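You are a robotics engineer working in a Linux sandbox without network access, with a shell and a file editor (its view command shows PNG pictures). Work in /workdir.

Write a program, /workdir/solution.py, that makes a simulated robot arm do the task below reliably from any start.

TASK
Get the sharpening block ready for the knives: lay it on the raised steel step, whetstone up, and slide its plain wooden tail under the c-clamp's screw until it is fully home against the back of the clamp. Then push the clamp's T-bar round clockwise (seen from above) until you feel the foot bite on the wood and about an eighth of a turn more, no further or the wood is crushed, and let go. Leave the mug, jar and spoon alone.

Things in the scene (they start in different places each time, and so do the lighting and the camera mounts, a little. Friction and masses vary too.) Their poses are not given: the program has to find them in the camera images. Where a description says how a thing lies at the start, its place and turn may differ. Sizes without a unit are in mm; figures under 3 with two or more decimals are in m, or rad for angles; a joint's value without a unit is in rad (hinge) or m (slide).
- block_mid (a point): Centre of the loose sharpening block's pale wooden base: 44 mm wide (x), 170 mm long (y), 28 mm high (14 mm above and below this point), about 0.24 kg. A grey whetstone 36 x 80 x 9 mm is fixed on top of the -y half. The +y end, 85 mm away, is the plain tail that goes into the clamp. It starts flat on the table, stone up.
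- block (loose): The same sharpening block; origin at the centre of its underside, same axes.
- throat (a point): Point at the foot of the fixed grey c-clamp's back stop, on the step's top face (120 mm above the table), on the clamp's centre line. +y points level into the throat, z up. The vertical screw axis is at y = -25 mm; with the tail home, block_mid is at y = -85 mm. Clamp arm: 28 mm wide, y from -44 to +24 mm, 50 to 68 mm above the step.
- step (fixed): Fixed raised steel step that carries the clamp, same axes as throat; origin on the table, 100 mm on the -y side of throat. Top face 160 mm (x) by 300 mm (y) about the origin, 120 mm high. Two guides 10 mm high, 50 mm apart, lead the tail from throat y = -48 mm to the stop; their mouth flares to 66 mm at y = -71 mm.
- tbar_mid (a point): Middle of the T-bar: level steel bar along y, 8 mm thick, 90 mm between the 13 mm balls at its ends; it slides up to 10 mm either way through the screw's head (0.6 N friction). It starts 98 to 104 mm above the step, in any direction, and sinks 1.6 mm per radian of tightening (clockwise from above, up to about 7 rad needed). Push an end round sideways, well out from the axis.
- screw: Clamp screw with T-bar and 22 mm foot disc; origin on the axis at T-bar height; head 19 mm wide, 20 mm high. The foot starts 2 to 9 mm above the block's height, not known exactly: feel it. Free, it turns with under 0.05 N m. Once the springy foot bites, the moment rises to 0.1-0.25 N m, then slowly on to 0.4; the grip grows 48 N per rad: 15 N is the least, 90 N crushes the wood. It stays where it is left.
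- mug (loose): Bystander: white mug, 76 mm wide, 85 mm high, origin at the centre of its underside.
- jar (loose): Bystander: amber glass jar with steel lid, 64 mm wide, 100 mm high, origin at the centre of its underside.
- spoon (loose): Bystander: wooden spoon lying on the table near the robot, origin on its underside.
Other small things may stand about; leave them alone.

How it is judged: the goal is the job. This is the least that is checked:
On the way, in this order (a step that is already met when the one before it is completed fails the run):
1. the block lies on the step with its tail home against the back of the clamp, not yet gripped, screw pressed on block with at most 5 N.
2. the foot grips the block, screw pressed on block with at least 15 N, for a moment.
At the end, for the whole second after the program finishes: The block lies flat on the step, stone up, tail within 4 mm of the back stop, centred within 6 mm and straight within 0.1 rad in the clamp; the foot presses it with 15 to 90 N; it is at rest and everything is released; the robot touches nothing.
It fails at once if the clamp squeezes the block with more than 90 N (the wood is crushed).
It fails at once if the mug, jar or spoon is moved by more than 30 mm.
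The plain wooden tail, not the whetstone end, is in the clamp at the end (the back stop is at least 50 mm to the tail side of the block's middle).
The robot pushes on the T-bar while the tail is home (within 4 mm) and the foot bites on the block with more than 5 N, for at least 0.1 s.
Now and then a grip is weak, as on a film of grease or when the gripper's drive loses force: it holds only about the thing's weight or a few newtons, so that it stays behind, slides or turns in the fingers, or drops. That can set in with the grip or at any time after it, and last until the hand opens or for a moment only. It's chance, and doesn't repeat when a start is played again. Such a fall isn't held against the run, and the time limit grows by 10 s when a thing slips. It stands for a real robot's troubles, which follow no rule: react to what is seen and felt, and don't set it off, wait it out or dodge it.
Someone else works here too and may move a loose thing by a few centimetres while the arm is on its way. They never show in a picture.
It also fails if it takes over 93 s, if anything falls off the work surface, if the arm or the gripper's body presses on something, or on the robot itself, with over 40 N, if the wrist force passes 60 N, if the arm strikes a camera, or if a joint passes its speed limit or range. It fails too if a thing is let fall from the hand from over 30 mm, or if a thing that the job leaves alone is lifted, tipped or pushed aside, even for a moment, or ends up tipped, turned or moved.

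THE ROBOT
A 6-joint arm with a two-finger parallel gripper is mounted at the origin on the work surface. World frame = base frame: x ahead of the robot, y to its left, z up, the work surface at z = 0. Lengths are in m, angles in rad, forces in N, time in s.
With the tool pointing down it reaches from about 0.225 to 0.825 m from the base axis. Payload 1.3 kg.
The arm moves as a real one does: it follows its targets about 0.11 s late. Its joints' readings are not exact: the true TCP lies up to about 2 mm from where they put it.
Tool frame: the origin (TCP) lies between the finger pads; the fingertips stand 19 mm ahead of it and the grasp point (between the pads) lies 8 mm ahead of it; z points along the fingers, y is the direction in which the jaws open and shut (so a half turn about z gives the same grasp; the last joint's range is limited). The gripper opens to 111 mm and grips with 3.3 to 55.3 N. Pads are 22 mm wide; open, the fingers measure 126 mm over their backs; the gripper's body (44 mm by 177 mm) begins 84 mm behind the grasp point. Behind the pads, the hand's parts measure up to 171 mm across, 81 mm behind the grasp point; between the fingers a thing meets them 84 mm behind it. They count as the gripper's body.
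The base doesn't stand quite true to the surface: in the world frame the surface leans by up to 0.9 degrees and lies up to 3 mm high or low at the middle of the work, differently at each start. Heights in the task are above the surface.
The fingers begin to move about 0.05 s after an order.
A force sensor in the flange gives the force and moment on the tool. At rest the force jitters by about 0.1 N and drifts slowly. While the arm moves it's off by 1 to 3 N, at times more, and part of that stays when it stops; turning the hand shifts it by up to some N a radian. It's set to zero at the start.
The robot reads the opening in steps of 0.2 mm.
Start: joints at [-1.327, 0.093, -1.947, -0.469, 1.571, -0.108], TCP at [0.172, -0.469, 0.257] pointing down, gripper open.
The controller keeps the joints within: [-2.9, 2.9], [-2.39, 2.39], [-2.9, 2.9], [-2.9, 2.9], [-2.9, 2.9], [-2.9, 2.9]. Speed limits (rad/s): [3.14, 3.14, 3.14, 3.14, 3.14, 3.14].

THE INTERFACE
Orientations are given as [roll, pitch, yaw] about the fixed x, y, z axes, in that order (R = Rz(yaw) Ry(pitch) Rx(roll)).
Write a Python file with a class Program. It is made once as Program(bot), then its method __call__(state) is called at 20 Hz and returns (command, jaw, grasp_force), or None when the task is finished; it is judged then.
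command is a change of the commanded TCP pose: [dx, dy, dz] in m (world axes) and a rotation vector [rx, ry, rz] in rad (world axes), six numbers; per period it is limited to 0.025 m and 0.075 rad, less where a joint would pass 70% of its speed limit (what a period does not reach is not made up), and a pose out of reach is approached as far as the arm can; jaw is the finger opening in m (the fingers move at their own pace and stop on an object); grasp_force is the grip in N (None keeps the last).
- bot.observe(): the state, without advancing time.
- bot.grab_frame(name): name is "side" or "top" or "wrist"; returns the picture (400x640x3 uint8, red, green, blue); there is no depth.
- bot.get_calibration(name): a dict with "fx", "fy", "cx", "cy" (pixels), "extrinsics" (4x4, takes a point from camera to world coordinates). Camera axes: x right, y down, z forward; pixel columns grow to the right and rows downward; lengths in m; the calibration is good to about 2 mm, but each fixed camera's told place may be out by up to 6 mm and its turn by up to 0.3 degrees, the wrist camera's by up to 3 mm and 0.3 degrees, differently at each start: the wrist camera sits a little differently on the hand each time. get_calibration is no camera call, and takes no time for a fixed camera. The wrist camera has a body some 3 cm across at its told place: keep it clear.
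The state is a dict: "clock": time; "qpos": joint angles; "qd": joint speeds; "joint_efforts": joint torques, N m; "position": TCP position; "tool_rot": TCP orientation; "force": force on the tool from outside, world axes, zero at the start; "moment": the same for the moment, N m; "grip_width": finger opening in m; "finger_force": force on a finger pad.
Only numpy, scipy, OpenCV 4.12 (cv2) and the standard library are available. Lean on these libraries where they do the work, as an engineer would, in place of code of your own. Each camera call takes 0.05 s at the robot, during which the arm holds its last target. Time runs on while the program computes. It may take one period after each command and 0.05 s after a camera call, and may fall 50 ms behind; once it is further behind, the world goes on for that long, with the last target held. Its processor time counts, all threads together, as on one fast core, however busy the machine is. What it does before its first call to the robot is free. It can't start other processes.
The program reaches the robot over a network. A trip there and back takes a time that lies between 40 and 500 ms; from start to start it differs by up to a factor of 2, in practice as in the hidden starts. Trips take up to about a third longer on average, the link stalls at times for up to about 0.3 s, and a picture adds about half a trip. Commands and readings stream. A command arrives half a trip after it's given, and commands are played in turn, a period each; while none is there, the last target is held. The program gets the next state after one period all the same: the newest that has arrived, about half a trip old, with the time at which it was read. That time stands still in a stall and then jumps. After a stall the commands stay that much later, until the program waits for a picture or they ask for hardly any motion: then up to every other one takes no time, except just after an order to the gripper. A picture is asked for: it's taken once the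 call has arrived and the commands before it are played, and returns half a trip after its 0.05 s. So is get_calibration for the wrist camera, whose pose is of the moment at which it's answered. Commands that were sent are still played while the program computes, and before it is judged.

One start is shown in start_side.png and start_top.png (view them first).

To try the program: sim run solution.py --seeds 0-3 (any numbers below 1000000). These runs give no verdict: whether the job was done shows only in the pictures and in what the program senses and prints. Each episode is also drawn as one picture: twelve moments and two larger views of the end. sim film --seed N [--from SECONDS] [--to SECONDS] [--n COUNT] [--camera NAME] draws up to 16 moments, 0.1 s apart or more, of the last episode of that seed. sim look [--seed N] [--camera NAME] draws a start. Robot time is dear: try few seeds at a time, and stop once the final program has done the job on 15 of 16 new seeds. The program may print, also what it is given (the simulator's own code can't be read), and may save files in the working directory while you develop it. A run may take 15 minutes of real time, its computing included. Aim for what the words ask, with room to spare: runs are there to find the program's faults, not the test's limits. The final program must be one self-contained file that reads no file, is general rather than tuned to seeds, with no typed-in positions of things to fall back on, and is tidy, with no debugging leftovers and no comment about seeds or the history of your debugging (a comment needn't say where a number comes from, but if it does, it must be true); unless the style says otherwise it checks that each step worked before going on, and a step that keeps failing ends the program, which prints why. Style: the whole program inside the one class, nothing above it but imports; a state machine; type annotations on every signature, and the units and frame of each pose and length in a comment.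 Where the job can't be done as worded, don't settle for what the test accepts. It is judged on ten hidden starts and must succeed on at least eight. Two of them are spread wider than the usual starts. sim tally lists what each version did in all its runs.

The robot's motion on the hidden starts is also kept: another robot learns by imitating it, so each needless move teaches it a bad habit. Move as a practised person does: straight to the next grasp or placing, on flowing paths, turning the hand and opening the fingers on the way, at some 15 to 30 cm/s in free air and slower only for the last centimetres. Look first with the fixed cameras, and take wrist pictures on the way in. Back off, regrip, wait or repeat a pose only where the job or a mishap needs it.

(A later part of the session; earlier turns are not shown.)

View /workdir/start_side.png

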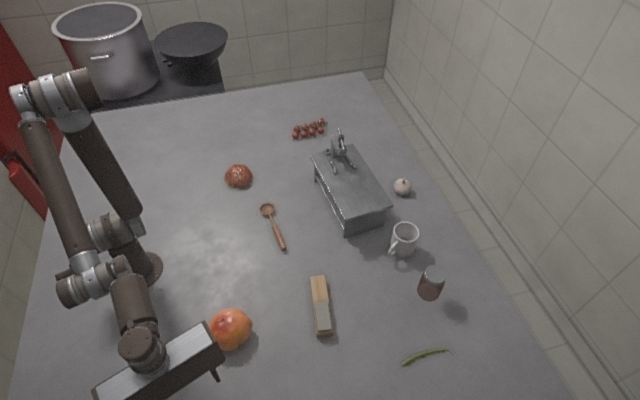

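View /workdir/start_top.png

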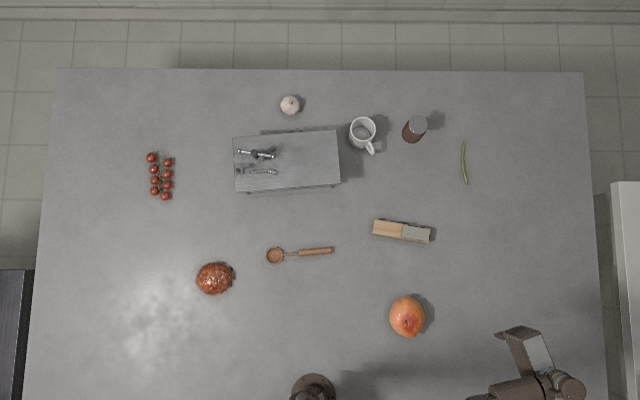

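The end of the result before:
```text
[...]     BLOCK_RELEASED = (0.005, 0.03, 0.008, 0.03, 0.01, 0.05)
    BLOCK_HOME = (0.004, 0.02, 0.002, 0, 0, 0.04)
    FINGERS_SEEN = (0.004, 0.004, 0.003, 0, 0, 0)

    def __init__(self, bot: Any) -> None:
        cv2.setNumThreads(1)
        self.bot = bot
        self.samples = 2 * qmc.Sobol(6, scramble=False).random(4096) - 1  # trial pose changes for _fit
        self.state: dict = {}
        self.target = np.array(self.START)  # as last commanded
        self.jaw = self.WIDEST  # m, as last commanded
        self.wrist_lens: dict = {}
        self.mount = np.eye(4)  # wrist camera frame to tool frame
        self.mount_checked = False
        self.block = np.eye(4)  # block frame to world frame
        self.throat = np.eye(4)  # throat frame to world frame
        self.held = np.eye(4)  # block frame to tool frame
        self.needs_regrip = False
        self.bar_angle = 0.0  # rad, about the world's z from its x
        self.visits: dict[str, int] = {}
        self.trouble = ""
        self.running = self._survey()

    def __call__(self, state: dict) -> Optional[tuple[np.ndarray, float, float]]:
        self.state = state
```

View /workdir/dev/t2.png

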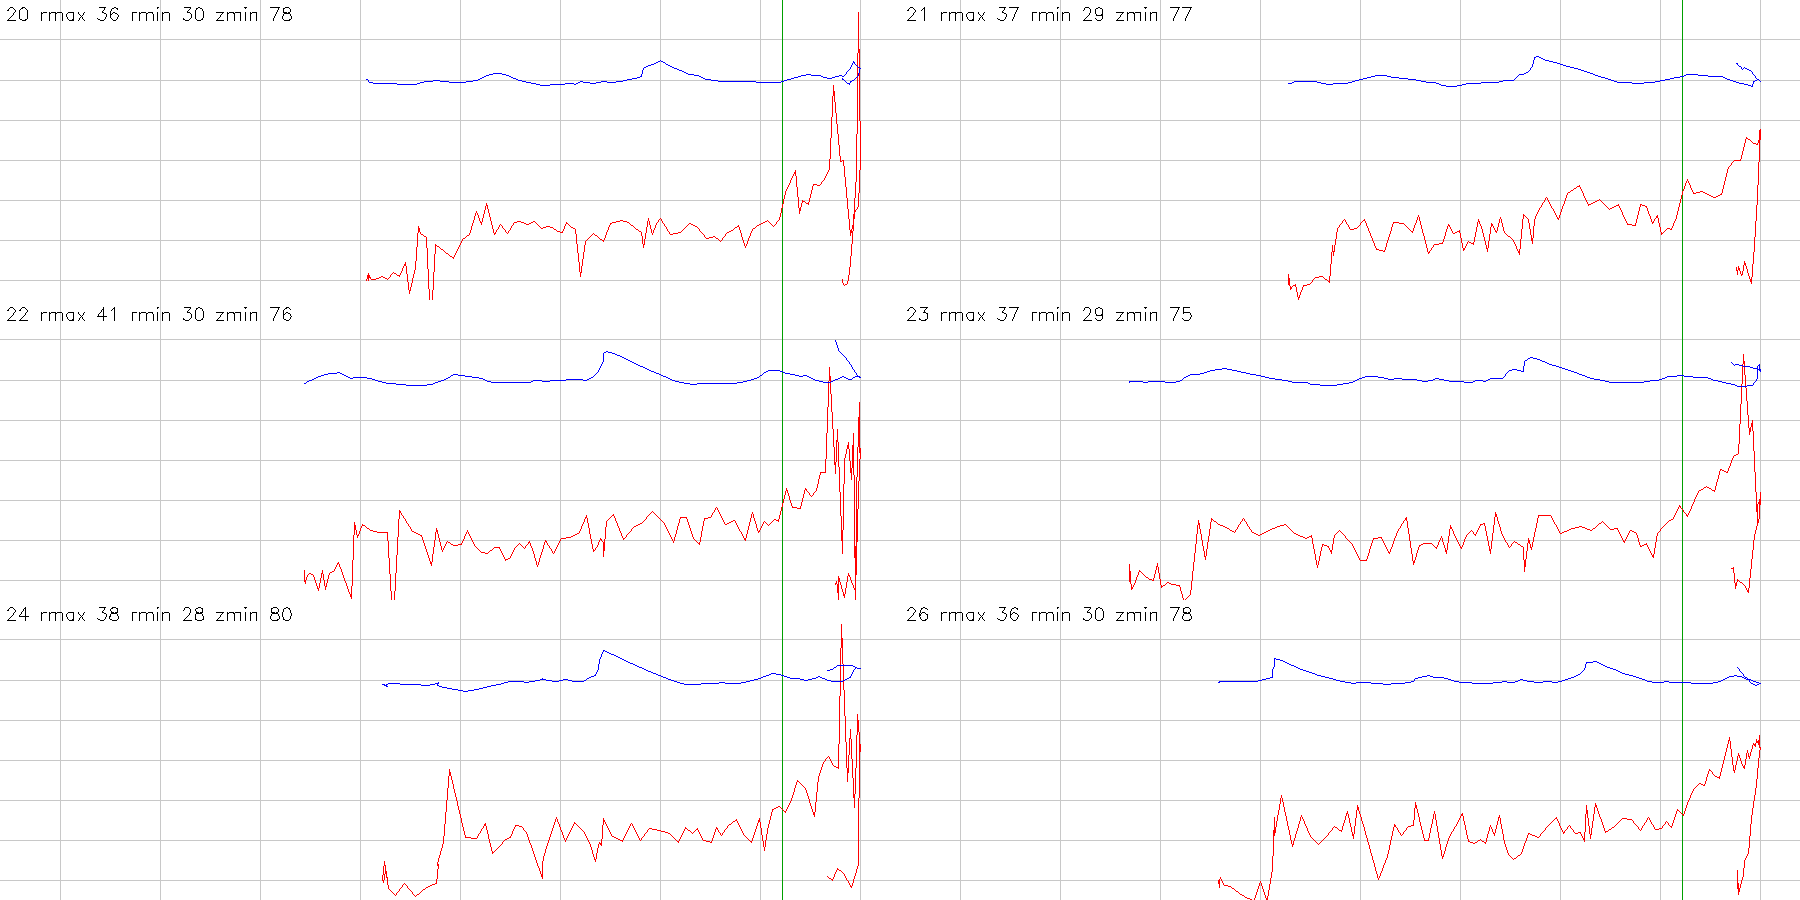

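```bash
cd /workdir && cat -n solution.py | sed -n 1,430p
```

```bash
cd /workdir && cat -n solution.py | sed -n 430,900p
```

```text
     1	import itertools
     2	from types import SimpleNamespace
     3	from typing import Any, Callable, Generator, Optional, Sequence
     4	
     5	import cv2
     6	import numpy as np
     7	from scipy.interpolate import BSpline
     8	from scipy.ndimage import gaussian_filter1d, maximum_filter1d
     9	from scipy.optimize import least_squares
    10	from scipy.spatial.transform import Rotation
    11	from scipy.stats import qmc
    12	
    13	
    14	class Program:
    15	    """Slides the sharpening block into the c-clamp and tightens the screw by feel.
    16	
    17	    Units are m, rad, N and s, and pixels in pictures; heights are along the world's z.
    18	    A "pose" is a 4x4 matrix from a thing's frame to the world frame, unless noted.
    19	    A "target" is [x, y, z, roll, pitch, yaw] of the TCP in the world frame, with
    20	    roll counted from the hand pointing down.
    21	    A "view" is a picture with its camera's pose and lens (see _prepare).
    22	    Frames: block (centre of the underside, +y to the tail), throat (foot of the back
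    23	    stop, +y into the clamp), tool (TCP, z along the fingers, y along the jaws).
    24	
    25	    Each state is a generator that yields one target per period and returns the
    26	    name of the next state:
    27	    survey > approach > grasp > carry > align > lay > slide > inspect > engage >
    28	    tighten > leave. Mishaps lead through regrip or search back into this chain.
    29	    """
    30	
    31	    Motion = Generator[np.ndarray, None, bool]
    32	    State = Generator[np.ndarray, None, Optional[str]]
    33	    Fit = tuple[np.ndarray, float]  # a pose and the share of its edges that a picture bears out
    34	
    35	    PERIOD = 0.05  # s
    36	    MAX_VISITS = 5  # entries into one state before giving up
    37	    START = (0.172, -0.469, 0.257, 0.0, 0.0, -1.219)  # target (m, rad, world) at which the arm starts
    38	
    39	    # Boxes as (low corner, high corner), m, block frame.
    40	    WOOD = ((-0.022, -0.085, 0.0), (0.022, 0.085, 0.028))
    41	    STONE = ((-0.018, -0.080, 0.028), (0.018, 0.0, 0.037))
    42	    # Step and clamp, m, throat frame.
    43	    STEP_TOP = ((-0.08, -0.25, 0.0), (0.08, -0.25, 0.0), (0.08, 0.05, 0.0), (-0.08, 0.05, 0.0))
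    44	    BAR_MID = (0.0, -0.025, 0.101)
    45	    HOME_Y = -0.085  # block's origin with the tail home
    46	    ENTRY_Y = -0.168  # block's origin with the tail just short of the guides
    47	
    48	    STEP_HEIGHT = 0.12  # m above the table
    49	    REACH_MID = (0.525, 0.0)  # m, world: middle of the arm's reach, centre of the searches
    50	
    51	    TIP = 0.019  # m, fingertips along the tool's z
    52	    GRASP = (0.0, -0.016, 0.030)  # m, block frame: TCP with the pads at the centre of mass
    53	    LEAN = 0.18  # rad, hand leaning away from the tail so that its body clears the T-bar
    54	    MAX_LEAN = 0.7  # rad from upright, when the block itself leans
    55	    TAIL_DOWN = 0.009  # rad, keeps the tail on the step and so under the foot
    56	    HOVER = 0.085  # m above the grasp, for the wrist picture
    57	    CARRY = 0.035  # m, block's underside above the step
    58	    WIDEST, OPEN, AJAR = 0.111, 0.095, 0.066  # m, jaw openings
    59	    GRIP = 40.0  # N
    60	
    61	    LOOKOUT = (0.0, -0.05, 0.148)  # m, throat frame: TCP with the T-bar in sight
    62	    PUSH_RADIUS = 0.030  # m, closed fingers from the screw's axis
    63	    PUSH_HEIGHT = 0.081  # m, fingertips above the step: below the bar, above the clamp's arm
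    64	    LEAD_IN = 1.05  # rad, from the bar back to where the fingers are lowered
    65	    FREE_TORQUE = (0.03, 0.055)  # N m, range of the free screw's friction as it is felt
    66	    DRAG = 0.009  # N m per rad/s, on top of that
    67	    BITE_RISE = 0.028  # N m above the free torque
    68	    EXTRA_TURN = np.pi / 4  # rad after the bite
    69	
    70	    COLOUR_BLEED = 0.6  # pixels by which the wood's colour spreads past its edges
    71	
    72	    # How far a pose may lie from its guess: x, y, z in m and turns about them in rad, own frame.
    73	    STEP_FROM_AFAR = (0.008, 0.008, 0, 0, 0, 0.03)
    74	    STEP_FIRST_VISIT = (0.014, 0.014, 0.009, 0.012, 0.004, 0.025)
    75	    STEP_REVISIT = (0.005, 0.006, 0.003, 0.005, 0, 0.012)
    76	    BLOCK_FROM_AFAR = (0.008, 0.008, 0, 0, 0, 0.08)
    77	    BLOCK_LYING = (0.005, 0.006, 0.009, 0.015, 0.01, 0.04)
    78	    BLOCK_LEANING = (0.008, 0.012, 0.012, 0.08, 0.15, 0.12)
    79	    BLOCK_HELD = (0.001, 0.006, 0.006, 0.03, 0.004, 0.006)
    80	    BLOCK_SLIPPED = (0.001, 0.03, 0.015, 0.2, 0.004, 0.006)
    81	    BLOCK_RELEASED = (0.005, 0.03, 0.008, 0.03, 0.01, 0.05)
    82	    BLOCK_HOME = (0.004, 0.02, 0.002, 0, 0, 0.04)
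    83	    FINGERS_SEEN = (0.004, 0.004, 0.003, 0, 0, 0)
    84	
    85	    def __init__(self, bot: Any) -> None:
    86	        cv2.setNumThreads(1)
    87	        self.bot = bot
    88	        self.samples = 2 * qmc.Sobol(6, scramble=False).random(4096) - 1  # trial pose changes for _fit
    89	        self.state: dict = {}
    90	        self.target = np.array(self.START)  # as last commanded
    91	        self.jaw = self.WIDEST  # m, as last commanded
    92	        self.wrist_lens: dict = {}
    93	        self.mount = np.eye(4)  # wrist camera frame to tool frame
    94	        self.mount_checked = False
    95	        self.block = np.eye(4)  # block frame to world frame
    96	        self.throat = np.eye(4)  # throat frame to world frame
    97	        self.held = np.eye(4)  # block frame to tool frame
    98	        self.needs_regrip = False
    99	        self.bar_angle = 0.0  # rad, about the world's z from its x
   100	        self.visits: dict[str, int] = {}
   101	        self.trouble = ""
   102	        self.running = self._survey()
   103	
   104	    def __call__(self, state: dict) -> Optional[tuple[np.ndarray, float, float]]:
   105	        self.state = state
   106	        while True:
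   107	            try:
   108	                target = next(self.running)
   109	                break
   110	            except StopIteration as done:
   111	                if not self._enter(done.value):
   112	                    return None
   113	        turn = self._pose_of(target)[:3, :3] @ self._pose_of(self.target)[:3, :3].T
   114	        command = np.r_[target[:3] - self.target[:3], Rotation.from_matrix(turn).as_rotvec()]
   115	        self.target = target
   116	        return command, self.jaw, self.GRIP
   117	
   118	    def _enter(self, name: Optional[str]) -> bool:
   119	        """Switches to the named state; False when the program is over."""
   120	        if name is None:
   121	            return False
   122	        self.visits[name] = self.visits.get(name, 0) + 1
   123	        if self.visits[name] > self.MAX_VISITS:
   124	            print(f"Giving up, '{name}' keeps failing: {self.trouble}")
   125	            return False
   126	        self.running = getattr(self, "_" + name)()
   127	        return True
   128	
   129	    def _mishap(self, trouble: str, remedy: str) -> str:
   130	        """Reports what went wrong and passes on the state that deals with it."""
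   131	        self.trouble = trouble
   132	        print(f"{self.state['clock']:.1f} s: {trouble} -> {remedy}")
   133	        return remedy
   134	
   135	    # ------------------------------------------------------------------ states
   136	
   137	    def _survey(self) -> State:
   138	        """Finds the step and the block with the fixed cameras."""
   139	        views = [self._look("top"), self._look("side")]
   140	        self.wrist_lens = self.bot.get_calibration("wrist")
   141	        self.state = self.bot.observe()
   142	        self.mount = np.linalg.inv(self._tool()) @ self.wrist_lens["extrinsics"]
   143	        throat = self._find_step(views)
   144	        block = self._find_block(views, np.r_[self.REACH_MID, 0.0], 1.1)
   145	        if throat is None or block is None:
   146	            yield self.target
   147	            return self._mishap(f"the {'step' if throat is None else 'block'} is not to be seen", "survey")
   148	        self.throat, self.block = throat, block
   149	        return "approach"
   150	
   151	    def _approach(self) -> State:
   152	        """Moves over the block and measures it with the wrist camera."""
   153	        self.jaw = self.OPEN
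   154	        hover = self._target_of(self.block @ self._choose_grasp() @ self._shift(0, 0, -self.HOVER))
   155	        rise = hover[2] - self.target[2]  # m; the way across is made at the greater height
   156	        via = self._raised(self.target, rise) if rise > 0 else self._raised(hover, -rise)
   157	        via[3:] = 0.25 * self.target[3:] + 0.75 * hover[3:]
   158	        yield from self._move([via, hover])
   159	        view = yield from self._wrist_look()
   160	        if not self.mount_checked:
   161	            self._check_mount(view)
   162	        if not self._measure_block(view, self.block[:2, 3], 0.33):
   163	            return self._mishap("the block is not where it was", "search")
   164	        return "grasp"
   165	
   166	    def _grasp(self) -> State:
   167	        """Goes down over the block and closes the fingers on its sides."""
   168	        choice = self._choose_grasp()
   169	        self.jaw = min(self.jaw + 2 * abs(choice[0, 3]), self.WIDEST)
   170	        grasp = self._target_of(self.block @ choice)
   171	        drop = max(self.target[2] - grasp[2], 0.0)  # m
   172	        force = self.state["force"]
   173	        if not (yield from self._move([self._raised(grasp, 0.85 * drop), self._raised(grasp, 0.4 * drop), grasp],
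   174	                                      brake=0.3, stop=lambda: self.state["force"][2] - force[2] > 8)):
   175	            yield from self._move([self._raised(grasp, self.HOVER)])
   176	            return self._mishap("the hand landed on something", "search")
   177	        self.jaw = 0.0
   178	        yield from self._wait(lambda: self.state["finger_force"] > 2 and self.state["grip_width"] < 0.046, 1.2)
   179	        if not self._holding():
   180	            return self._mishap("the fingers missed the block", "search")
   181	        choice[0, 3] = 0.0  # the closing fingers have centred the block
   182	        self.held = np.linalg.inv(choice)
   183	        return "slide" if self._in_lane(self.block) else "carry"
   184	
   185	    def _carry(self) -> State:
   186	        """Lifts the block above its neighbours and brings it in front of the clamp."""
   187	        entry = self._placing(self.ENTRY_Y, self.CARRY)
   188	        rise = entry[2] - self.target[2]  # m
   189	        top = self._raised(self.target, rise)
   190	        tail = self._apply(self.block, np.array([0, 0.095, 0]))  # m, world: just beyond the tail
   191	        if rise > 0.07 and self._over_step(tail):  # draw a fallen block out from under the step's rim
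   192	            top[:2] -= 0.035 * self._level(self.block)[:2, 1]
   193	        bend = top + (entry - top) * min(0.5, 0.12 / np.linalg.norm(entry[:3] - top[:3]))
   194	        yield from self._move([self._raised(top, -0.7 * rise), top, bend, entry], stop=lambda: not self._holding())
   195	        return "align" if self._holding() else self._mishap("the block slipped out", "search")
   196	
   197	    def _align(self) -> State:
   198	        """Measures the step and the block in the hand from one wrist picture."""
   199	        view = yield from self._wrist_look()
   200	        if not self._holding():
   201	            return self._mishap("the block slipped out", "search")
   202	        throat, support = self._fit_step(view, self.throat, self.STEP_FIRST_VISIT)
   203	        if support < 0.5:
   204	            return self._mishap("the step's edges are not to be seen", "align")
   205	        self.throat = self._level(throat @ self._shift(0, self.ENTRY_Y, 0)) @ self._shift(0, -self.ENTRY_Y, 0)
   206	
   207	        tool = self._tool()
   208	        taken = np.linalg.inv(self.held)  # tool frame to block frame, as grasped
   209	        block, support = self._fit_block(view, tool @ self.held, self.BLOCK_HELD)
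   210	        if support < 0.8:
   211	            fits = [self._fit_block(view, tool @ self.held @ self._shift(0, 0, -0.005, (pitch, 0, 0)),
   212	                                    self.BLOCK_SLIPPED) for pitch in (0, -0.3, 0.3, -0.6, 0.6)]
   213	            block, support = max([(block, support), *fits], key=lambda fit: fit[1])
   214	        grasp = np.linalg.inv(block) @ tool  # tool frame to block frame, as seen
   215	        turn = abs((grasp @ self.held)[2, 1])  # rad, in the fingers
   216	        shift = np.linalg.norm(grasp[:3, 3] - taken[:3, 3])  # m, in the fingers
   217	        leans_back = taken[1, 2] > np.sin(self.LEAN - 0.05)  # as it must, to clear the T-bar
   218	        self.needs_regrip = support < 0.6 or turn > 0.07 or shift > 0.009 or not leans_back
   219	        if support >= 0.6:
   220	            # A slight turn is measuring noise, and a large one is undone by the step as the block is laid.
   221	            if not 0.025 < turn <= 0.07:
   222	                grasp[:3, :3] = taken[:3, :3]
   223	            self.held = np.linalg.inv(grasp)
   224	        return "lay"
   225	
   226	    def _lay(self) -> State:
   227	        """Lowers the block until the step is felt to carry it."""
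   228	        rest = self._placing(self.ENTRY_Y, -0.0015)  # pressing a little
   229	        force = self.state["force"]
   230	
   231	        def ended(load: float) -> bool:  # load in N
   232	            return self.state["force"][2] - force[2] > load or not self._holding()
   233	
   234	        yield from self._move([self._raised(rest, 0.6 * (self.target[2] - rest[2])), rest], brake=0.15,
   235	                              speed=0.04 if self.needs_regrip else 0.12, stop=lambda: ended(12))
   236	        felt = yield from self._creep(np.array([0, 0, -0.006]), 0.004, lambda: ended(2))
   237	        if not self._holding():
   238	            return self._mishap("the block slipped out", "search")
   239	        if self.needs_regrip:
   240	            return self._mishap("the block sits badly in the fingers", "regrip")
   241	        return "slide" if felt else self._mishap("the step is not felt under the block", "regrip")
   242	
   243	    def _slide(self) -> State:
   244	        """Slides the tail along the step until the back stop is felt, and lets go."""
   245	        ahead = self.throat[:3, 1]  # world direction into the clamp
   246	        home = self._placing(self.HOME_Y, 0.0)
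   247	        home[2] = min(self.state["position"][2] - 0.001, self.target[2] + 0.0025)  # lightly on the step
   248	
   249	        def push() -> float:  # N
   250	            return -float(self.state["force"] @ ahead)
   251	
   252	        def short() -> float:  # m left to go
   253	            return float((home[:3] - self.state["position"]) @ ahead)
   254	
   255	        way = max(short(), 0.0) * np.r_[ahead, 0, 0, 0]
   256	        idle = push()
   257	        yield from self._move([home - 0.85 * way, home - 0.4 * way, home], speed=0.09, brake=0.12,
   258	                              stop=lambda: push() > idle + 12)
   259	        sliding = min(push(), idle + 4)
   260	
   261	        def stopped() -> bool:
   262	            return push() > sliding + (3.5 if short() < 0.003 else 7)
   263	
   264	        yield from self._creep(0.03 * ahead, 0.012, lambda: stopped() or short() < -0.008)
   265	        if not stopped():
   266	            return self._mishap("the back stop is not felt", "regrip")
   267	        if short() > 0.008:
   268	            return self._mishap("the tail stuck on its way in", "regrip")
   269	        yield from self._release()
   270	        return "inspect"
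   271	
   272	    def _inspect(self) -> State:
   273	        """Rises over the clamp, checks the block and finds the T-bar."""
   274	        self.jaw = self.AJAR
   275	        over = self._target_of(self.throat @ self._shift(*self.LOOKOUT) @ self._hand(0.0))
   276	        top = np.r_[self.target[:2], over[2:]]
   277	        yield from self._move([self._raised(self.target, 0.4 * (top[2] - self.target[2])), top, over])
   278	        view = yield from self._wrist_look()
   279	        throat, support = self._fit_step(view, self.throat, self.STEP_REVISIT)
   280	        if support < 0.5:
   281	            return self._mishap("the step's edges are not to be seen", "inspect")
   282	        self.throat = self._level(throat)
   283	        home = throat @ self._shift(0, self.HOME_Y, 0)
   284	        block, support = self._fit_block(view, home, self.BLOCK_HOME)
   285	        if support < 0.4:
   286	            return self._mishap("the block is not in the clamp", "search")
   287	        self.block = self._level(block)
   288	        if not self._in_lane(self.block) or (np.linalg.inv(home) @ block)[1, 3] < -0.004:
   289	            return self._mishap("the tail is not home", "approach")
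   290	        self.bar_angle, lead = self._find_bar(view)
   291	        if lead < 0.05:
   292	            return self._mishap("the T-bar is not to be made out", "inspect")
   293	        return "engage"
   294	
   295	    def _engage(self) -> State:
   296	        """Lowers the closed fingers behind the nearer end of the T-bar."""
   297	        self.jaw = 0.0
   298	        spots = [self._on_circle(self.bar_angle + self.LEAD_IN + half) for half in (0, np.pi)]
   299	        spot = min(spots, key=lambda target: np.linalg.norm(target[:2] - self.target[:2]))
   300	        above = self._raised(spot, self.target[2] - spot[2])
   301	        force = self.state["force"]
   302	        if not (yield from self._move([above, self._raised(above, -0.02), spot], speed=0.15, brake=0.2,
   303	                                      stop=lambda: self.state["force"][2] - force[2] > 6)):
   304	            yield from self._move([above])
   305	            return self._mishap("the fingers landed on the clamp", "inspect")
   306	        return "tighten"
   307	
   308	    def _tighten(self) -> State:
   309	        """Pushes the T-bar round until the foot bites, and an eighth of a turn more.
   310	
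   311	        The bar chatters on the fingers, so the torque above the free level is summed up:
   312	        the bite lies where that sum last left zero.
   313	        """
   314	        axis = self._axis()
   315	        angle = self._bearing(self.target[:3] - axis)  # rad, world: commanded bearing of the fingers
   316	        bar = bite = first = angle - self.LEAD_IN  # rad, world, unwound: bearings of the bar
   317	        moments: list[np.ndarray] = []
   318	        free = [self.FREE_TORQUE[1]] * 5
   319	        excess, rate, clock = 0.0, 0.0, -1.0  # N m summed over readings, rad/s, s
   320	        for _ in range(round(20 / self.PERIOD)):
   321	            if self.state["clock"] > clock:
   322	                turned = self._wrap(bar - self._pushed_to(axis))
   323	                drag = self.DRAG * np.clip(turned / (self.state["clock"] - clock), 0, 3)
   324	                bar, clock = bar - turned, self.state["clock"]
   325	                moments.append(self.state["moment"])
   326	                torque = self._screw_torque(axis, np.median(moments[:8], axis=0)) - drag
   327	                rise = torque - np.clip(np.median(free), *self.FREE_TORQUE) - self.BITE_RISE
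   328	                excess = max(excess + np.clip(rise, -0.04, 0.05), 0.0)
   329	                if excess == 0:
   330	                    bite = bar
   331	                    if bar < first - 0.2:
   332	                        free.append(torque)
   333	            to_go = self.EXTRA_TURN - (bite - bar)
   334	            ahead = self._wrap(self._bearing(self.state["position"] - axis) - angle)  # commanded, not yet seen
   335	            if excess > 0.3 and to_go < 0.08:
   336	                print(f"The foot bit after {first - bite:.1f} rad and was tightened by an eighth of a turn.")
   337	                return "leave"
   338	            if first - bar > 8.5:
   339	                return self._mishap("the foot never bit, giving up", "leave")
   340	            wanted = 1.3 if excess < 0.12 else np.clip(3 * (to_go - ahead) + 0.8, 0.4, 1.0)
   341	            rate += np.clip((wanted if ahead < 1.1 else 0.0) - rate, -0.3, 0.3)
   342	            angle -= rate * self.PERIOD
   343	            yield self._on_circle(angle)
   344	        return self._mishap("the screw will not turn, giving up", "leave")
   345	
   346	    def _leave(self) -> State:
   347	        """Eases off the T-bar and lifts the hand clear."""
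   348	        back = self._on_circle(self._bearing(self.state["position"] - self._axis()) + 0.3)
   349	        yield from self._move([back, back, self._raised(back, 0.06)], speed=0.2)
   350	        return None
   351	
   352	    def _regrip(self) -> State:
   353	        """Lets the block settle on the step and measures it for a fresh grasp."""
   354	        block = self._level(self._tool() @ self.held)
   355	        yield from self._release()
   356	        view = yield from self._wrist_look()
   357	        block, support = self._fit_block(view, block, self.BLOCK_RELEASED)
   358	        if support < 0.6:
   359	            return self._mishap("the block is not lying between the fingers", "search")
   360	        self.block = self._level(block)
   361	        return "grasp"
   362	
   363	    def _search(self) -> State:
   364	        """Opens the hand and looks for the lost block, on the table and on the step."""
   365	        self.jaw = self.OPEN
   366	        floor = self.throat[2, 3] - (0.0 if self._over_step(self.target) else self.STEP_HEIGHT)  # m, world
   367	        rise = floor + self.GRASP[2] + self.HOVER - self.target[2]  # m
   368	        if rise > 0.02:
   369	            yield from self._move([self._raised(self.target, rise)])
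   370	        yield from self._wait(lambda: self.state["grip_width"] > self.OPEN - 0.005, 1.0)
   371	        view = yield from self._wrist_look()
   372	        if self._measure_block(view, self.target[:2], 0.6):
   373	            grasp = self._target_of(self.block @ self._choose_grasp())
   374	            below = np.linalg.norm((grasp - self.target)[:2]) < 0.04 and abs(grasp[5] - self.target[5]) < 0.4
   375	            return "grasp" if below and self.target[2] - grasp[2] < 0.13 else "approach"
   376	        for name in ("side", "top"):
   377	            if self._measure_block(self._look(name), np.array(self.REACH_MID), 1.1):
   378	                return "approach"
   379	        yield from self._move([self._raised(self.target, 0.07)])
   380	        return self._mishap("no block is seen with its stone up", "search")
   381	
   382	    # ------------------------------------------------------------------ motion
   383	
   384	    def _move(self, points: Sequence[np.ndarray], speed: float = 0.28, brake: float = 0.6,
   385	              stop: Optional[Callable[[], bool]] = None) -> Motion:
   386	        """Follows a smooth path, guided by the targets in points, to the last of them.
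   387	
   388	        speed is in m/s and brake in m/s^2. Returns False if stop() cut the move short.
   389	        """
   390	        control = np.array([self.target, *points])
   391	        degree = min(2, len(points))
   392	        knots = np.r_[[0.0] * degree, np.linspace(0, 1, len(control) - degree + 1), [1.0] * degree]
   393	        path = BSpline(knots, control, degree)(np.linspace(0, 1, 300))
   394	        steps = np.diff(path, axis=0)
   395	        # m of path; a turn counts as 0.24 m per rad
   396	        lengths = np.maximum(np.linalg.norm(steps[:, :3], axis=1), 0.24 * np.linalg.norm(steps[:, 3:], axis=1)) + 1e-9
   397	        along = np.cumsum(lengths) - lengths / 2
   398	        speeds = np.minimum(speed, np.sqrt(2 * np.minimum(0.7 * along, brake * (lengths.sum() - along))))
   399	        times = np.r_[0, np.cumsum(lengths / speeds)]
   400	        ticks = np.arange(0, times[-1] + 3 * self.PERIOD, self.PERIOD)
   401	        for tick in ticks[1:]:
   402	            if stop is not None and stop():
   403	                return False
   404	            window = tick - self.PERIOD * np.arange(3)
   405	            yield np.array([np.interp(window, times, column).mean() for column in path.T])
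   406	        return True
   407	
   408	    def _creep(self, travel: np.ndarray, speed: float, felt: Callable[[], bool]) -> Motion:
   409	        """Moves slowly by at most travel (m, world) at speed (m/s) until felt() holds."""
   410	        count = int(np.ceil(np.linalg.norm(travel) / (speed * self.PERIOD)))
   411	        for _ in range(count):
   412	            if felt():
   413	                return True
   414	            yield self.target + np.r_[travel / count, 0, 0, 0]
   415	        return (yield from self._wait(felt, 0.3))
   416	
   417	    def _wait(self, reached: Callable[[], bool], limit: float) -> Motion:
   418	        """Holds still until reached() holds, for at most limit seconds."""
   419	        for _ in range(round(limit / self.PERIOD)):
   420	            if reached():
   421	                return True
   422	            yield self.target
   423	        return reached()
   424	
   425	    def _release(self) -> Motion:
   426	        """Takes the load off the springy arm and opens the fingers."""
   427	        ease = (self.state["position"] - self.target[:3]) / 2
   428	        for _ in range(2):
   429	            yield self.target + np.r_[ease, 0, 0, 0]
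   430	        self.jaw = self.AJAR
```

```text
   430	        self.jaw = self.AJAR
   431	        return (yield from self._wait(lambda: self.state["grip_width"] > 0.045, 1.0))
   432	
   433	    def _holding(self) -> bool:
   434	        """Whether the jaw opening (m) fits the wood or the stone."""
   435	        return 0.025 < self.state["grip_width"] < 0.05
   436	
   437	    def _screw_torque(self, axis: np.ndarray, zero: np.ndarray) -> float:
   438	        """Moment (N m) with which the screw at axis (m, world) resists the fingers.
   439	
   440	        The side force is taken from the flange's tilting moments, which are far quieter
   441	        than its force readings; zero is the moment without contact.
   442	        """
   443	        moment = self.state["moment"] - zero
   444	        lever = 0.187  # m, flange to the contact on the fingers
   445	        force = np.array([-moment[1], moment[0]]) / lever
   446	        arm = self.state["position"][:2] - axis[:2]
   447	        return float(moment[2] + arm[0] * force[1] - arm[1] * force[0])
   448	
   449	    def _pushed_to(self, axis: np.ndarray) -> float:
   450	        """Bearing (rad, world) of a bar about axis (m, world) that rests on the fingers."""
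   451	        corners = np.array([(x, y, 0.0) for x in (-0.011, 0.011) for y in (-0.008, 0.008)])  # m, tool frame
   452	        arms = self._apply(self._tool(), corners) - axis
   453	        middle = self._bearing(arms.mean(axis=0))
   454	        return middle + min(self._wrap(self._bearing(arm) - middle) - 0.004 / np.hypot(*arm[:2]) for arm in arms)
   455	
   456	    # ---------------------------------------------------------------- geometry
   457	
   458	    @staticmethod
   459	    def _shift(x: float, y: float, z: float, turn: Sequence[float] = (0, 0, 0)) -> np.ndarray:
   460	        """Pose from an offset (m) and a rotation vector (rad)."""
   461	        pose = np.eye(4)
   462	        pose[:3, :3] = cv2.Rodrigues(np.array(turn, float))[0]
   463	        pose[:3, 3] = x, y, z
   464	        return pose
   465	
   466	    @staticmethod
   467	    def _apply(pose: np.ndarray, points: np.ndarray) -> np.ndarray:
   468	        return points @ pose[:3, :3].T + pose[:3, 3]
   469	
   470	    @staticmethod
   471	    def _wrap(angle: float) -> float:
   472	        return (angle + np.pi) % (2 * np.pi) - np.pi
   473	
   474	    @staticmethod
   475	    def _bearing(vector: np.ndarray) -> float:
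   476	        return float(np.arctan2(vector[1], vector[0]))
   477	
   478	    @staticmethod
   479	    def _raised(target: np.ndarray, height: float) -> np.ndarray:
   480	        return target + (0, 0, height, 0, 0, 0)
   481	
   482	    @staticmethod
   483	    def _corners(box: Sequence[Sequence[float]]) -> np.ndarray:
   484	        return np.array(list(itertools.product(*zip(*box))))
   485	
   486	    @staticmethod
   487	    def _pose_of(target: np.ndarray) -> np.ndarray:
   488	        pose = np.eye(4)
   489	        pose[:3, :3] = Rotation.from_euler("xyz", target[3:] + (np.pi, 0, 0)).as_matrix()
   490	        pose[:3, 3] = target[:3]
   491	        return pose
   492	
   493	    def _target_of(self, pose: np.ndarray) -> np.ndarray:
   494	        """Target for a tool pose, its yaw within half a turn of the arm's bearing."""
   495	        roll, pitch, yaw = Rotation.from_matrix(pose[:3, :3]).as_euler("xyz")
   496	        bearing = self._bearing(pose[:3, 3])
   497	        return np.r_[pose[:3, 3], self._wrap(roll - np.pi), pitch, bearing + self._wrap(yaw - bearing)]
   498	
   499	    def _tool(self) -> np.ndarray:
   500	        """The tool's pose as last read."""
   501	        return self._pose_of(np.r_[self.state["position"], self.state["tool_rot"] - np.array([np.pi, 0, 0])])
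   502	
   503	    def _level(self, pose: np.ndarray) -> np.ndarray:
   504	        """The pose without its tilt."""
   505	        return self._shift(*pose[:3, 3], (0, 0, self._bearing(pose[:3, 1]) - np.pi / 2))
   506	
   507	    def _hand(self, lean: float) -> np.ndarray:
   508	        """Tool orientation in the block or throat frame: jaws along x, camera on the -y side."""
   509	        return self._pose_of(np.array([0, 0, 0, 0, lean, -np.pi / 2]))
   510	
   511	    def _choose_grasp(self) -> np.ndarray:
   512	        """Tool frame to block frame for a grasp at which the hand clears the step.
   513	
   514	        Beside the step the hand stands off sideways, so that the closing fingers draw the
   515	        block out, or takes it further from the tail.
   516	        """
   517	        pitch = np.arcsin(self.block[2, 1])
   518	        usual = self._shift(*self.GRASP) @ self._hand(min(self.LEAN, self.MAX_LEAN - pitch))
   519	        if pitch > 0.2 or self._over_step(self.block[:3, 3]):
   520	            return usual
   521	        body = [(x, y, -0.073) for x in (-0.022, 0.022) for y in np.linspace(-0.089, 0.089, 19)]  # m, tool frame
   522	        to_throat = np.linalg.inv(self.throat) @ self.block
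   523	        low, high = np.min(self.STEP_TOP, axis=0)[:2], np.max(self.STEP_TOP, axis=0)[:2]
   524	
   525	        def cost(offset: tuple[float, float]) -> float:
   526	            points = self._apply(to_throat @ self._shift(*offset, 0) @ usual, np.array(body))[:, :2]
   527	            outside = np.maximum(low - points, points - high)
   528	            gap = np.min(np.linalg.norm(np.maximum(outside, 0), axis=1) + np.minimum(outside.max(axis=1), 0))
   529	            return 20 * max(0.014 - gap, 0) + np.hypot(*offset)
   530	
   531	        offsets = itertools.product(np.linspace(-0.025, 0.025, 11), np.linspace(0, -0.05, 11))  # m, block frame
   532	        return self._shift(*min(offsets, key=cost), 0) @ usual
   533	
   534	    def _placing(self, y: float, height: float) -> np.ndarray:
   535	        """Target that puts the held block's origin at (0, y, height), m, throat frame."""
   536	        block = self.throat @ self._shift(0, y, height + 0.085 * self.TAIL_DOWN, (-self.TAIL_DOWN, 0, 0))
   537	        return self._target_of(block @ np.linalg.inv(self.held))
   538	
   539	    def _axis(self) -> np.ndarray:
   540	        """The screw's axis at the T-bar's height, m, world frame."""
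   541	        return self._apply(self.throat, np.array(self.BAR_MID))
   542	
   543	    def _over_step(self, point: np.ndarray) -> bool:
   544	        """Whether a point (m, world) lies within the step's outline."""
   545	        x, y, _ = self._apply(np.linalg.inv(self.throat), point[:3])
   546	        return bool(abs(x) < 0.08 and -0.25 < y < 0.05)
   547	
   548	    def _in_lane(self, block: np.ndarray) -> bool:
   549	        """Whether a block at this pose lies on the step, lined up with the guides."""
   550	        local = np.linalg.inv(self.throat) @ block
   551	        return abs(local[0, 3]) < 0.008 and abs(local[2, 3]) < 0.008 and local[1, 1] > np.cos(0.1)
   552	
   553	    def _on_circle(self, bearing: float) -> np.ndarray:
   554	        """Target with the closed fingers at this bearing (rad, world) from the screw's axis."""
   555	        axis = self.throat @ self._shift(*self.BAR_MID[:2], self.PUSH_HEIGHT + self.TIP) @ self._hand(0.0)
   556	        return self._target_of(axis) + self.PUSH_RADIUS * np.array([np.cos(bearing), np.sin(bearing), 0, 0, 0, 0])
   557	
   558	    # ------------------------------------------------------------------ vision
   559	
   560	    def _look(self, name: str) -> SimpleNamespace:
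   561	        """Takes a picture with the named fixed camera."""
   562	        image = self.bot.grab_frame(name)
   563	        lens = self.bot.get_calibration(name)
   564	        return self._prepare(image, lens, np.array(lens["extrinsics"]))
   565	
   566	    def _wrist_look(self) -> Generator[np.ndarray, None, SimpleNamespace]:
   567	        """Lets the lagging arm arrive and takes a wrist picture."""
   568	        for _ in range(3):
   569	            yield self.target
   570	        asked = self.state["clock"]
   571	        image = self.bot.grab_frame("wrist")
   572	        self.state = self.bot.observe()
   573	        yield from self._wait(lambda: self.state["clock"] > asked + 0.12, 0.5)  # in case the link has stalled
   574	        reached = self._target_of(self._tool())
   575	        if np.any(np.abs(reached - self.target) > (0.025, 0.025, 0.025, 0.1, 0.1, 0.1)):
   576	            self.target = reached  # the controller dropped part of the motion at a limit
   577	        view = self._prepare(image, self.wrist_lens, self._tool() @ self.mount)
   578	        self._mask_hand(view)
   579	        return view
   580	
   581	    @staticmethod
   582	    def _prepare(image: np.ndarray, lens: dict, pose: np.ndarray) -> SimpleNamespace:
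   583	        """Bundles a picture with its camera's pose.
   584	
   585	        grey is log brightness, tint the warmth of the colour (0 grey, 1 wood), wood the
   586	        same for the block's hue only, and free is 1 where the hand is not in the way.
   587	        """
   588	        colour = image.astype(np.float32)
   589	        sparse = colour[::8, ::8].reshape(-1, 3) + 1
   590	        light = np.median(sparse / sparse.mean(axis=1, keepdims=True), axis=0)  # most of the scene is grey
   591	        red, green, blue = cv2.split(colour / light ** 0.5)
   592	        total = red + green + blue + 30
   593	        warmth = (red - blue) / total / 0.11
   594	        hue = cv2.blur(green - blue, (3, 3)) / np.maximum(cv2.blur(red - blue, (3, 3)), 1)
   595	        wood = np.clip(warmth, 0, 1) * np.clip((hue - 0.32) / 0.11, 0, 1) * np.clip((0.9 - hue) / 0.15, 0, 1)
   596	        return SimpleNamespace(pose=pose, focal=np.array([lens["fx"], lens["fy"]]),
   597	                               centre=np.array([lens["cx"], lens["cy"]]), grey=np.log(total),
   598	                               tint=np.clip(warmth, -0.3, 1.1), wood=wood * np.clip(3 - warmth, 0, 1),
   599	                               free=np.ones(total.shape, np.float32))
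   600	
   601	    def _mask_hand(self, view: SimpleNamespace) -> None:
   602	        """Marks the pixels of a wrist view that the fingers and the gripper's body cover."""
   603	        gap = self.state["grip_width"] / 2
   604	        boxes = [((-0.012, side * gap, -0.075), (0.012, side * (gap + 0.012), 0.021)) for side in (-1, 1)]
   605	        for box in boxes + [((-0.022, -0.09, -0.1), (0.022, 0.09, -0.073))]:  # m, tool frame
   606	            outline = cv2.convexHull(self._project(view, self._tool(), self._corners(box)).astype(np.int32))
   607	            cv2.fillConvexPoly(view.free, outline, 0.0)
   608	        view.free = cv2.erode(view.free, np.ones((5, 5)))
   609	
   610	    def _project(self, view: SimpleNamespace, pose: np.ndarray, points: np.ndarray) -> np.ndarray:
   611	        """Pixels of points (m) that are given in the frame of pose."""
   612	        seen = self._apply(np.linalg.inv(view.pose) @ pose, points)
   613	        return seen[..., :2] / seen[..., 2:] * view.focal + view.centre
   614	
   615	    def _plan(self, view: SimpleNamespace, layer: np.ndarray, pose: np.ndarray, size: int, cell: float,
   616	              border: int = cv2.BORDER_CONSTANT) -> np.ndarray:
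   617	        """Resamples a layer onto the xy plane of pose: size cells of cell m, centred on its origin."""
   618	        square = np.float32([[0, 0], [size, 0], [size, size], [0, size]])
   619	        pixels = self._project(view, pose, np.c_[(square - size // 2) * cell, np.zeros(4)])
   620	        return cv2.warpPerspective(layer, cv2.getPerspectiveTransform(square, np.float32(pixels)), (size, size),
   621	                                   flags=cv2.INTER_LINEAR | cv2.WARP_INVERSE_MAP, borderMode=border)
   622	
   623	    def _find_step(self, views: Sequence[SimpleNamespace]) -> Optional[np.ndarray]:
   624	        """Pose of the throat, from a search of the arm's reach for the step's top rectangle."""
   625	        size, cell, half = 340, 0.01 / 3, (24, 45)  # cells, m per cell, cells
   626	        best, middle = 0.0, np.eye(4)
   627	        for yaw in np.radians(np.arange(0, 90, 2)):
   628	            plane = self._shift(*self.REACH_MID, self.STEP_HEIGHT, (0, 0, yaw))
   629	            upright = np.zeros((size, size), np.float32)  # > 0 on edges along y, < 0 on edges along x
   630	            for view in views:
   631	                plan = self._plan(view, view.grey, plane, size, cell, cv2.BORDER_REPLICATE)
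   632	                upright += np.minimum(np.abs(cv2.blur(cv2.Sobel(plan, -1, 1, 0), (1, 5))), 0.4)
   633	                upright -= np.minimum(np.abs(cv2.blur(cv2.Sobel(plan, -1, 0, 1), (5, 1))), 0.4)
   634	            upright = cv2.GaussianBlur(upright, (3, 3), 0)
   635	            for turn, (w, h) in ((0, half), (np.pi / 2, half[::-1])):
   636	                sides = np.sqrt(np.maximum(cv2.blur(upright, (1, 2 * h)), 0))[h:-h]
   637	                ends = np.sqrt(np.maximum(-cv2.blur(upright, (2 * w, 1)), 0))[:, w:-w]
   638	                _, score, _, at = cv2.minMaxLoc(sides[:, :-2 * w] + sides[:, 2 * w:] + ends[:-2 * h] + ends[2 * h:])
   639	                if score > best:
   640	                    offset = (np.add(at, (w, h)) - size // 2) * cell  # m, in the plane
   641	                    best, middle = score, plane @ self._shift(*offset, 0, (0, 0, turn))
   642	        if best < 1.4:
   643	            return None
   644	
   645	        def clutter(throat: np.ndarray) -> float:  # the clamp marks one end of the step
   646	            plans = [self._plan(view, view.grey, throat @ self._shift(0, -0.02, 0), 40, 0.0025) for view in views]
   647	            return sum(np.abs(cv2.Laplacian(plan, -1)).mean() for plan in plans)
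   648	
   649	        throat = max((middle @ self._shift(0, 0, 0, (0, 0, turn)) @ self._shift(0, 0.1, 0) for turn in (0, np.pi)),
   650	                     key=clutter)
   651	        fits = [self._fit_step(view, throat, self.STEP_FROM_AFAR)[0] for view in views]
   652	        return self._level(np.mean(fits, axis=0))
   653	
   654	    def _find_block(self, views: Sequence[SimpleNamespace], around: np.ndarray, span: float) -> Optional[np.ndarray]:
   655	        """Rough pose of a level block in a square of span m about, and at the height of, around (m, world)."""
   656	        cell = 0.003  # m
   657	        size, half = round(span / cell), 14  # cells; half is from the block's middle to its tail's
   658	        woods = [view.wood * view.free for view in views]
   659	        best, block = 0.0, np.eye(4)
   660	        for yaw in np.radians(np.arange(0, 180, 4)):
   661	            plane = self._shift(*around, (0, 0, yaw))
   662	            plan = sum(self._plan(view, wood, plane @ self._shift(0, 0, 0.03), size, cell)
   663	                       for view, wood in zip(views, woods)) / len(views)
   664	            face, wide, rimmed, stone = (cv2.boxFilter(plan, -1, box, normalize=False)
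   665	                                         for box in ((15, 27), (25, 27), (19, 31), (9, 23)))
   666	            tail = face / 405 - (wide - face) / 270  # wood inside, none beside
   667	            head = np.minimum((rimmed - stone) / 382, 0.35) - stone / 207  # a rim of wood round the stone
   668	            for turn, scores in ((0, tail[2 * half:] + head[:-2 * half]),
   669	                                 (np.pi, tail[:-2 * half] + head[2 * half:])):
   670	                _, score, _, at = cv2.minMaxLoc(scores)
   671	                if score > best:
   672	                    offset = (np.add(at, (0, half)) - size // 2) * cell  # m, in the plane
   673	                    best, block = score, plane @ self._shift(*offset, 0, (0, 0, turn))
   674	        if best < 0.45:
   675	            return None
   676	        # The stone is as grey as the table, so the outline decides on which side of the tail it lies.
   677	        return max((block, block @ self._shift(0, 0.085, 0, (0, 0, np.pi))),
   678	                   key=lambda pose: sum(self._fit_block(view, pose, self.BLOCK_FROM_AFAR)[1] for view in views))
   679	
   680	    def _find_leaning(self, view: SimpleNamespace) -> list[np.ndarray]:
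   681	        """Likeliest poses of a fallen block that stands on its stone end and leans on the step."""
   682	        rims = [(x, -0.25, 0.0) for x in np.linspace(-0.08, 0.08, 21)]  # x, y (m) and inward turn, throat frame
   683	        rims += [(side * 0.08, y, side * np.pi / 2) for side in (-1, 1) for y in np.linspace(-0.25, -0.05, 26)]
   684	        places = np.array([self.throat @ self._shift(x, y, -self.STEP_HEIGHT, (0, 0, turn + skew))
   685	                           for x, y, turn in rims for skew in np.linspace(-0.6, 0.6, 9)])
   686	        pitches = np.arange(0.35, 1.4, 0.1)  # rad
   687	        feet = np.minimum(self.STEP_HEIGHT / np.sin(pitches), 0.17) * np.cos(pitches)  # m out from the rim
   688	        tilts = np.array([self._shift(0, -foot, 0, (pitch, 0, 0)) @ self._shift(0, 0.085, 0)
   689	                          for foot, pitch in zip(feet, pitches)])
   690	        poses = (places[:, None] @ tilts).reshape(-1, 4, 4)
   691	        # m, block frame: points on the bare tail, and on the stone and beside the tail
   692	        wood = [(x, y, 0.028) for x in (-0.017, 0, 0.017) for y in (0.01, 0.03, 0.055, 0.078)]
   693	        other = [(x, y, 0.037) for x in (-0.012, 0.012) for y in (-0.07, -0.04, -0.008)]
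   694	        other += [(x, y, 0.028) for x in (-0.036, 0.036) for y in (0.02, 0.07)] + [(0, 0.1, 0.028), (0, 0.11, 0.028)]
   695	        points = np.einsum("nij,kj->nki", poses[:, :3, :3], wood + other) + poses[:, None, :3, 3]
   696	        seen = cv2.remap(cv2.blur(view.wood * view.free, (5, 5)), np.float32(self._project(view, np.eye(4), points)),
   697	                         None, cv2.INTER_LINEAR)
   698	        scores = seen[:, :len(wood)].mean(axis=1) - seen[:, len(wood):].mean(axis=1)
   699	        return [poses[i] for i in np.argsort(-scores)[:4] if scores[i] > 0.5]
   700	
   701	    def _measure_block(self, view: SimpleNamespace, around: np.ndarray, span: float) -> bool:
   702	        """Sets the block's pose from a picture, searching a square of span m about around (xy, m, world)."""
   703	        fits = [(self.block, 0.0)]
   704	        for on_step in (False, True):
   705	            height = self.throat[2, 3] - (0.0 if on_step else self.STEP_HEIGHT)
   706	            block = self._find_block([view], np.r_[around, height], span)
   707	            if block is not None and self._over_step(block[:3, 3]) == on_step:
   708	                block, support = self._fit_block(view, block, self.BLOCK_LYING)
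   709	                fits.append((self._level(block), support))
   710	                if support > 0.75:
   711	                    break
   712	        else:
   713	            fits += [self._fit_block(view, block, self.BLOCK_LEANING) for block in self._find_leaning(view)]
   714	        block, support = max(fits, key=lambda fit: fit[1])
   715	        if support >= 0.6:
   716	            self.block = block
   717	        return support >= 0.6
   718	
   719	    def _find_bar(self, view: SimpleNamespace) -> tuple[float, float]:
   720	        """Bearing (rad, world) of the T-bar and its lead over any other direction."""
   721	        size, cell = 140, 0.001  # cells, m per cell
   722	        x, y = np.meshgrid(*[np.arange(size) - size // 2] * 2)  # mm, bar along x
   723	        rod = (np.abs(y) <= 5) & (np.abs(x) > 13) & (np.abs(x) < 40)
   724	        flank = (np.abs(y) >= 8) & (np.abs(y) <= 13) & (np.abs(x) > 18) & (np.abs(x) < 36)
   725	        bearings, scores = np.radians(np.arange(0, 180, 3)), []
   726	        for bearing in bearings:
   727	            plane = self._shift(*self._axis(), (0, 0, bearing))
   728	            plan, free = (self._plan(view, layer, plane, size, cell) for layer in (view.grey, view.free))
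   729	            along = np.tanh(np.abs(cv2.Sobel(plan, -1, 0, 1))) - np.tanh(np.abs(cv2.Sobel(plan, -1, 1, 0)))
   730	            inside, outside = (np.sum(along[part] * free[part]) / (free[part].sum() + 20) for part in (rod, flank))
   731	            scores.append(inside - max(outside, 0))
   732	        best = np.argmax(scores)
   733	        others = np.abs(np.sin(bearings - bearings[best])) > 0.3
   734	        return bearings[best], scores[best] - np.array(scores)[others].max()
   735	
   736	    def _fit_step(self, view: SimpleNamespace, throat: np.ndarray, spread: Sequence[float]) -> Fit:
   737	        """Refines the throat's pose on the edges of the step's top."""
   738	        corners = np.add(self.STEP_TOP, (0, 0.1, 0))  # m, from the middle of the top face
   739	        corners -= 0.0008 * np.sign(corners)  # the face ends at a small bevel
   740	        edges = np.stack([corners, np.roll(corners, 1, axis=0)], axis=1)
   741	        middle, support = self._fit(view, lambda pose: edges, throat @ self._shift(0, -0.1, 0), spread, coloured=False)
   742	        return middle @ self._shift(0, 0.1, 0), support
   743	
   744	    def _fit_block(self, view: SimpleNamespace, block: np.ndarray, spread: Sequence[float]) -> Fit:
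   745	        """Refines the block's pose on the outlines of the wood and of the stone within it."""
   746	
   747	        def outlines(pose: np.ndarray) -> np.ndarray:
   748	            edges = []
   749	            for box, clockwise in ((self.WOOD, False), (self.STONE, True)):
   750	                corners = self._corners(box)
   751	                pixels = np.float32(self._project(view, pose, corners))
   752	                ring = corners[cv2.convexHull(pixels, clockwise=clockwise, returnPoints=False).ravel()]
   753	                edges.append(np.stack([ring, np.roll(ring, -1, axis=0)], axis=1))
   754	            return np.concatenate(edges)
   755	
   756	        return self._fit(view, outlines, block, spread, coloured=True)
   757	
   758	    def _check_mount(self, view: SimpleNamespace) -> None:
   759	        """Corrects the wrist camera's place on the hand from the open fingers' outline."""
   760	        gap = self.state["grip_width"] / 2
   761	        edges = []
   762	        for side in (-1, 1):  # m, tool frame: each finger's back and tip, on the camera's side
   763	            tip = (0.011, side * (gap + 0.0071), self.TIP)
   764	            edges += [(tip, (0.011, side * (gap + 0.0112), -0.046))]
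   765	            edges += [(tip, (0.011, side * (gap + 0.003), self.TIP))] * 3  # short, so weighted up
   766	        bare = SimpleNamespace(**{**vars(view), "free": np.ones_like(view.free)})
   767	        tool = self._tool()
   768	        seen, support = self._fit(bare, lambda pose: np.array(edges), tool, self.FINGERS_SEEN, coloured=False)
   769	        if support > 0.7:
   770	            self.mount = np.linalg.inv(seen) @ view.pose
   771	            view.pose = tool @ self.mount
   772	            self._mask_hand(view)
   773	            self.mount_checked = True
   774	
   775	    def _fit(self, view: SimpleNamespace, model: Callable[[np.ndarray], np.ndarray], start: np.ndarray,
   776	             spread: Sequence[float], coloured: bool) -> Fit:
   777	        """Fits a model's straight edges to a picture.
   778	
   779	        model gives the edges' end points (m, own frame) at a pose; spread is how far the pose
   780	        may lie from start (m and rad, own frame). Coloured edges have wood on a known side,
   781	        the others are any change in brightness. Three ever narrower searches among trial
   782	        poses are followed by two least-squares steps.
   783	        """
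   784	        spread = np.array(spread)
   785	        change = np.zeros(6)  # in units of spread
   786	
   787	        def moved(amount: np.ndarray) -> np.ndarray:
   788	            return start @ self._shift(*(amount * spread)[:3], (amount * spread)[3:])
   789	
   790	        support = 0.0
   791	        for scale in (1.0, 0.4, 0.15, 0.0, 0.0):
   792	            pose = moved(change)
   793	            points, normals = self._edge_pieces(view, pose, model(pose))
   794	            if len(points) < 6:
   795	                return start, 0.0
   796	            pixels = self._project(view, pose, points)
   797	            slopes = np.stack([np.sum((self._project(view, moved(change + 0.01 * unit), points[:, 2]) - pixels[:, 2])
   798	                                      * normals, axis=1) / 0.01 for unit in np.eye(6)], axis=1)
   799	            reach = int(min(scale * np.abs(slopes).sum(axis=1).max(), 70)) + 4
   800	            offsets = np.arange(-reach, reach + 1)
   801	            across = offsets - self.COLOUR_BLEED * coloured
   802	            probe = np.float32(pixels[:, :, None] + across[:, None] * normals[:, None, None])
   803	            probe = probe.reshape(-1, len(offsets), 2)
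   804	            layer, free = (cv2.remap(source, probe, None, cv2.INTER_LINEAR).reshape(len(points), 5, -1)
   805	                           for source in (view.tint if coloured else view.grey, view.free))
   806	            rise = gaussian_filter1d(layer.mean(axis=1), 0.8, axis=1, order=1)
   807	            strength = np.tanh(np.maximum(rise, 0) / 0.2 if coloured else np.abs(rise) / 0.08) * free.min(axis=1)
   808	            if scale:
   809	                trials = self.samples * scale
   810	                cells = np.clip(np.rint(trials @ slopes.T).astype(int) + reach, 0, 2 * reach)
   811	                wide = gaussian_filter1d(maximum_filter1d(strength, 1 + 2 * (reach // 12), axis=1), 0.7, axis=1)
   812	                scores = wide[np.arange(len(points)), cells].mean(axis=1)
   813	                scores -= 0.01 * np.sum((change + trials) ** 2, axis=1)
   814	                change = change + trials[np.argmax(scores)] * (spread > 0)
   815	                continue
   816	            peak = np.argmax(strength * np.exp(-(offsets / 4) ** 2), axis=1)
   817	            near = (np.abs(np.arange(len(offsets)) - peak[:, None]) <= 1) * rise ** 4 + 1e-20
   818	            found, weight = near @ offsets / near.sum(axis=1), strength[np.arange(len(points)), peak]
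   819	            # arcsinh tames stray edges; the second part holds the pose near its start
   820	            step = least_squares(lambda d: np.r_[weight * np.arcsinh(2 * (slopes @ d - found)) / 2, change + d],
   821	                                 np.zeros(6), method="lm", max_nfev=100).x
   822	            change = change + step
   823	            support = float(np.mean((np.abs(slopes @ step - found) < 1.5) & (weight > 0.2)))
   824	        return (moved(change), support) if np.abs(change).max() < 4 else (start, 0.0)
   825	
   826	    def _edge_pieces(self, view: SimpleNamespace, pose: np.ndarray,
   827	                     edges: np.ndarray) -> tuple[np.ndarray, np.ndarray]:
   828	        """Cuts edges into short visible pieces: five points (m, own frame) and a picture normal each."""
   829	        points, normals = [], []
   830	        for ends in edges:
   831	            run = np.diff(self._project(view, pose, ends), axis=0)[0]
   832	            length = np.linalg.norm(run) + 1e-9
   833	            count = int(np.clip(length / 10, 1, 30))
   834	            points.append(np.linspace(*ends, 5 * count + 2)[1:-1].reshape(count, 5, 3))
   835	            normals += [np.array([-run[1], run[0]]) / length] * count
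   836	        points = np.concatenate(points)
   837	        pixels = np.float32(self._project(view, pose, points))
   838	        visible = cv2.remap(view.free, pixels, None, cv2.INTER_LINEAR).min(axis=1) > 0.5
   839	        return points[visible], np.array(normals)[visible]
```

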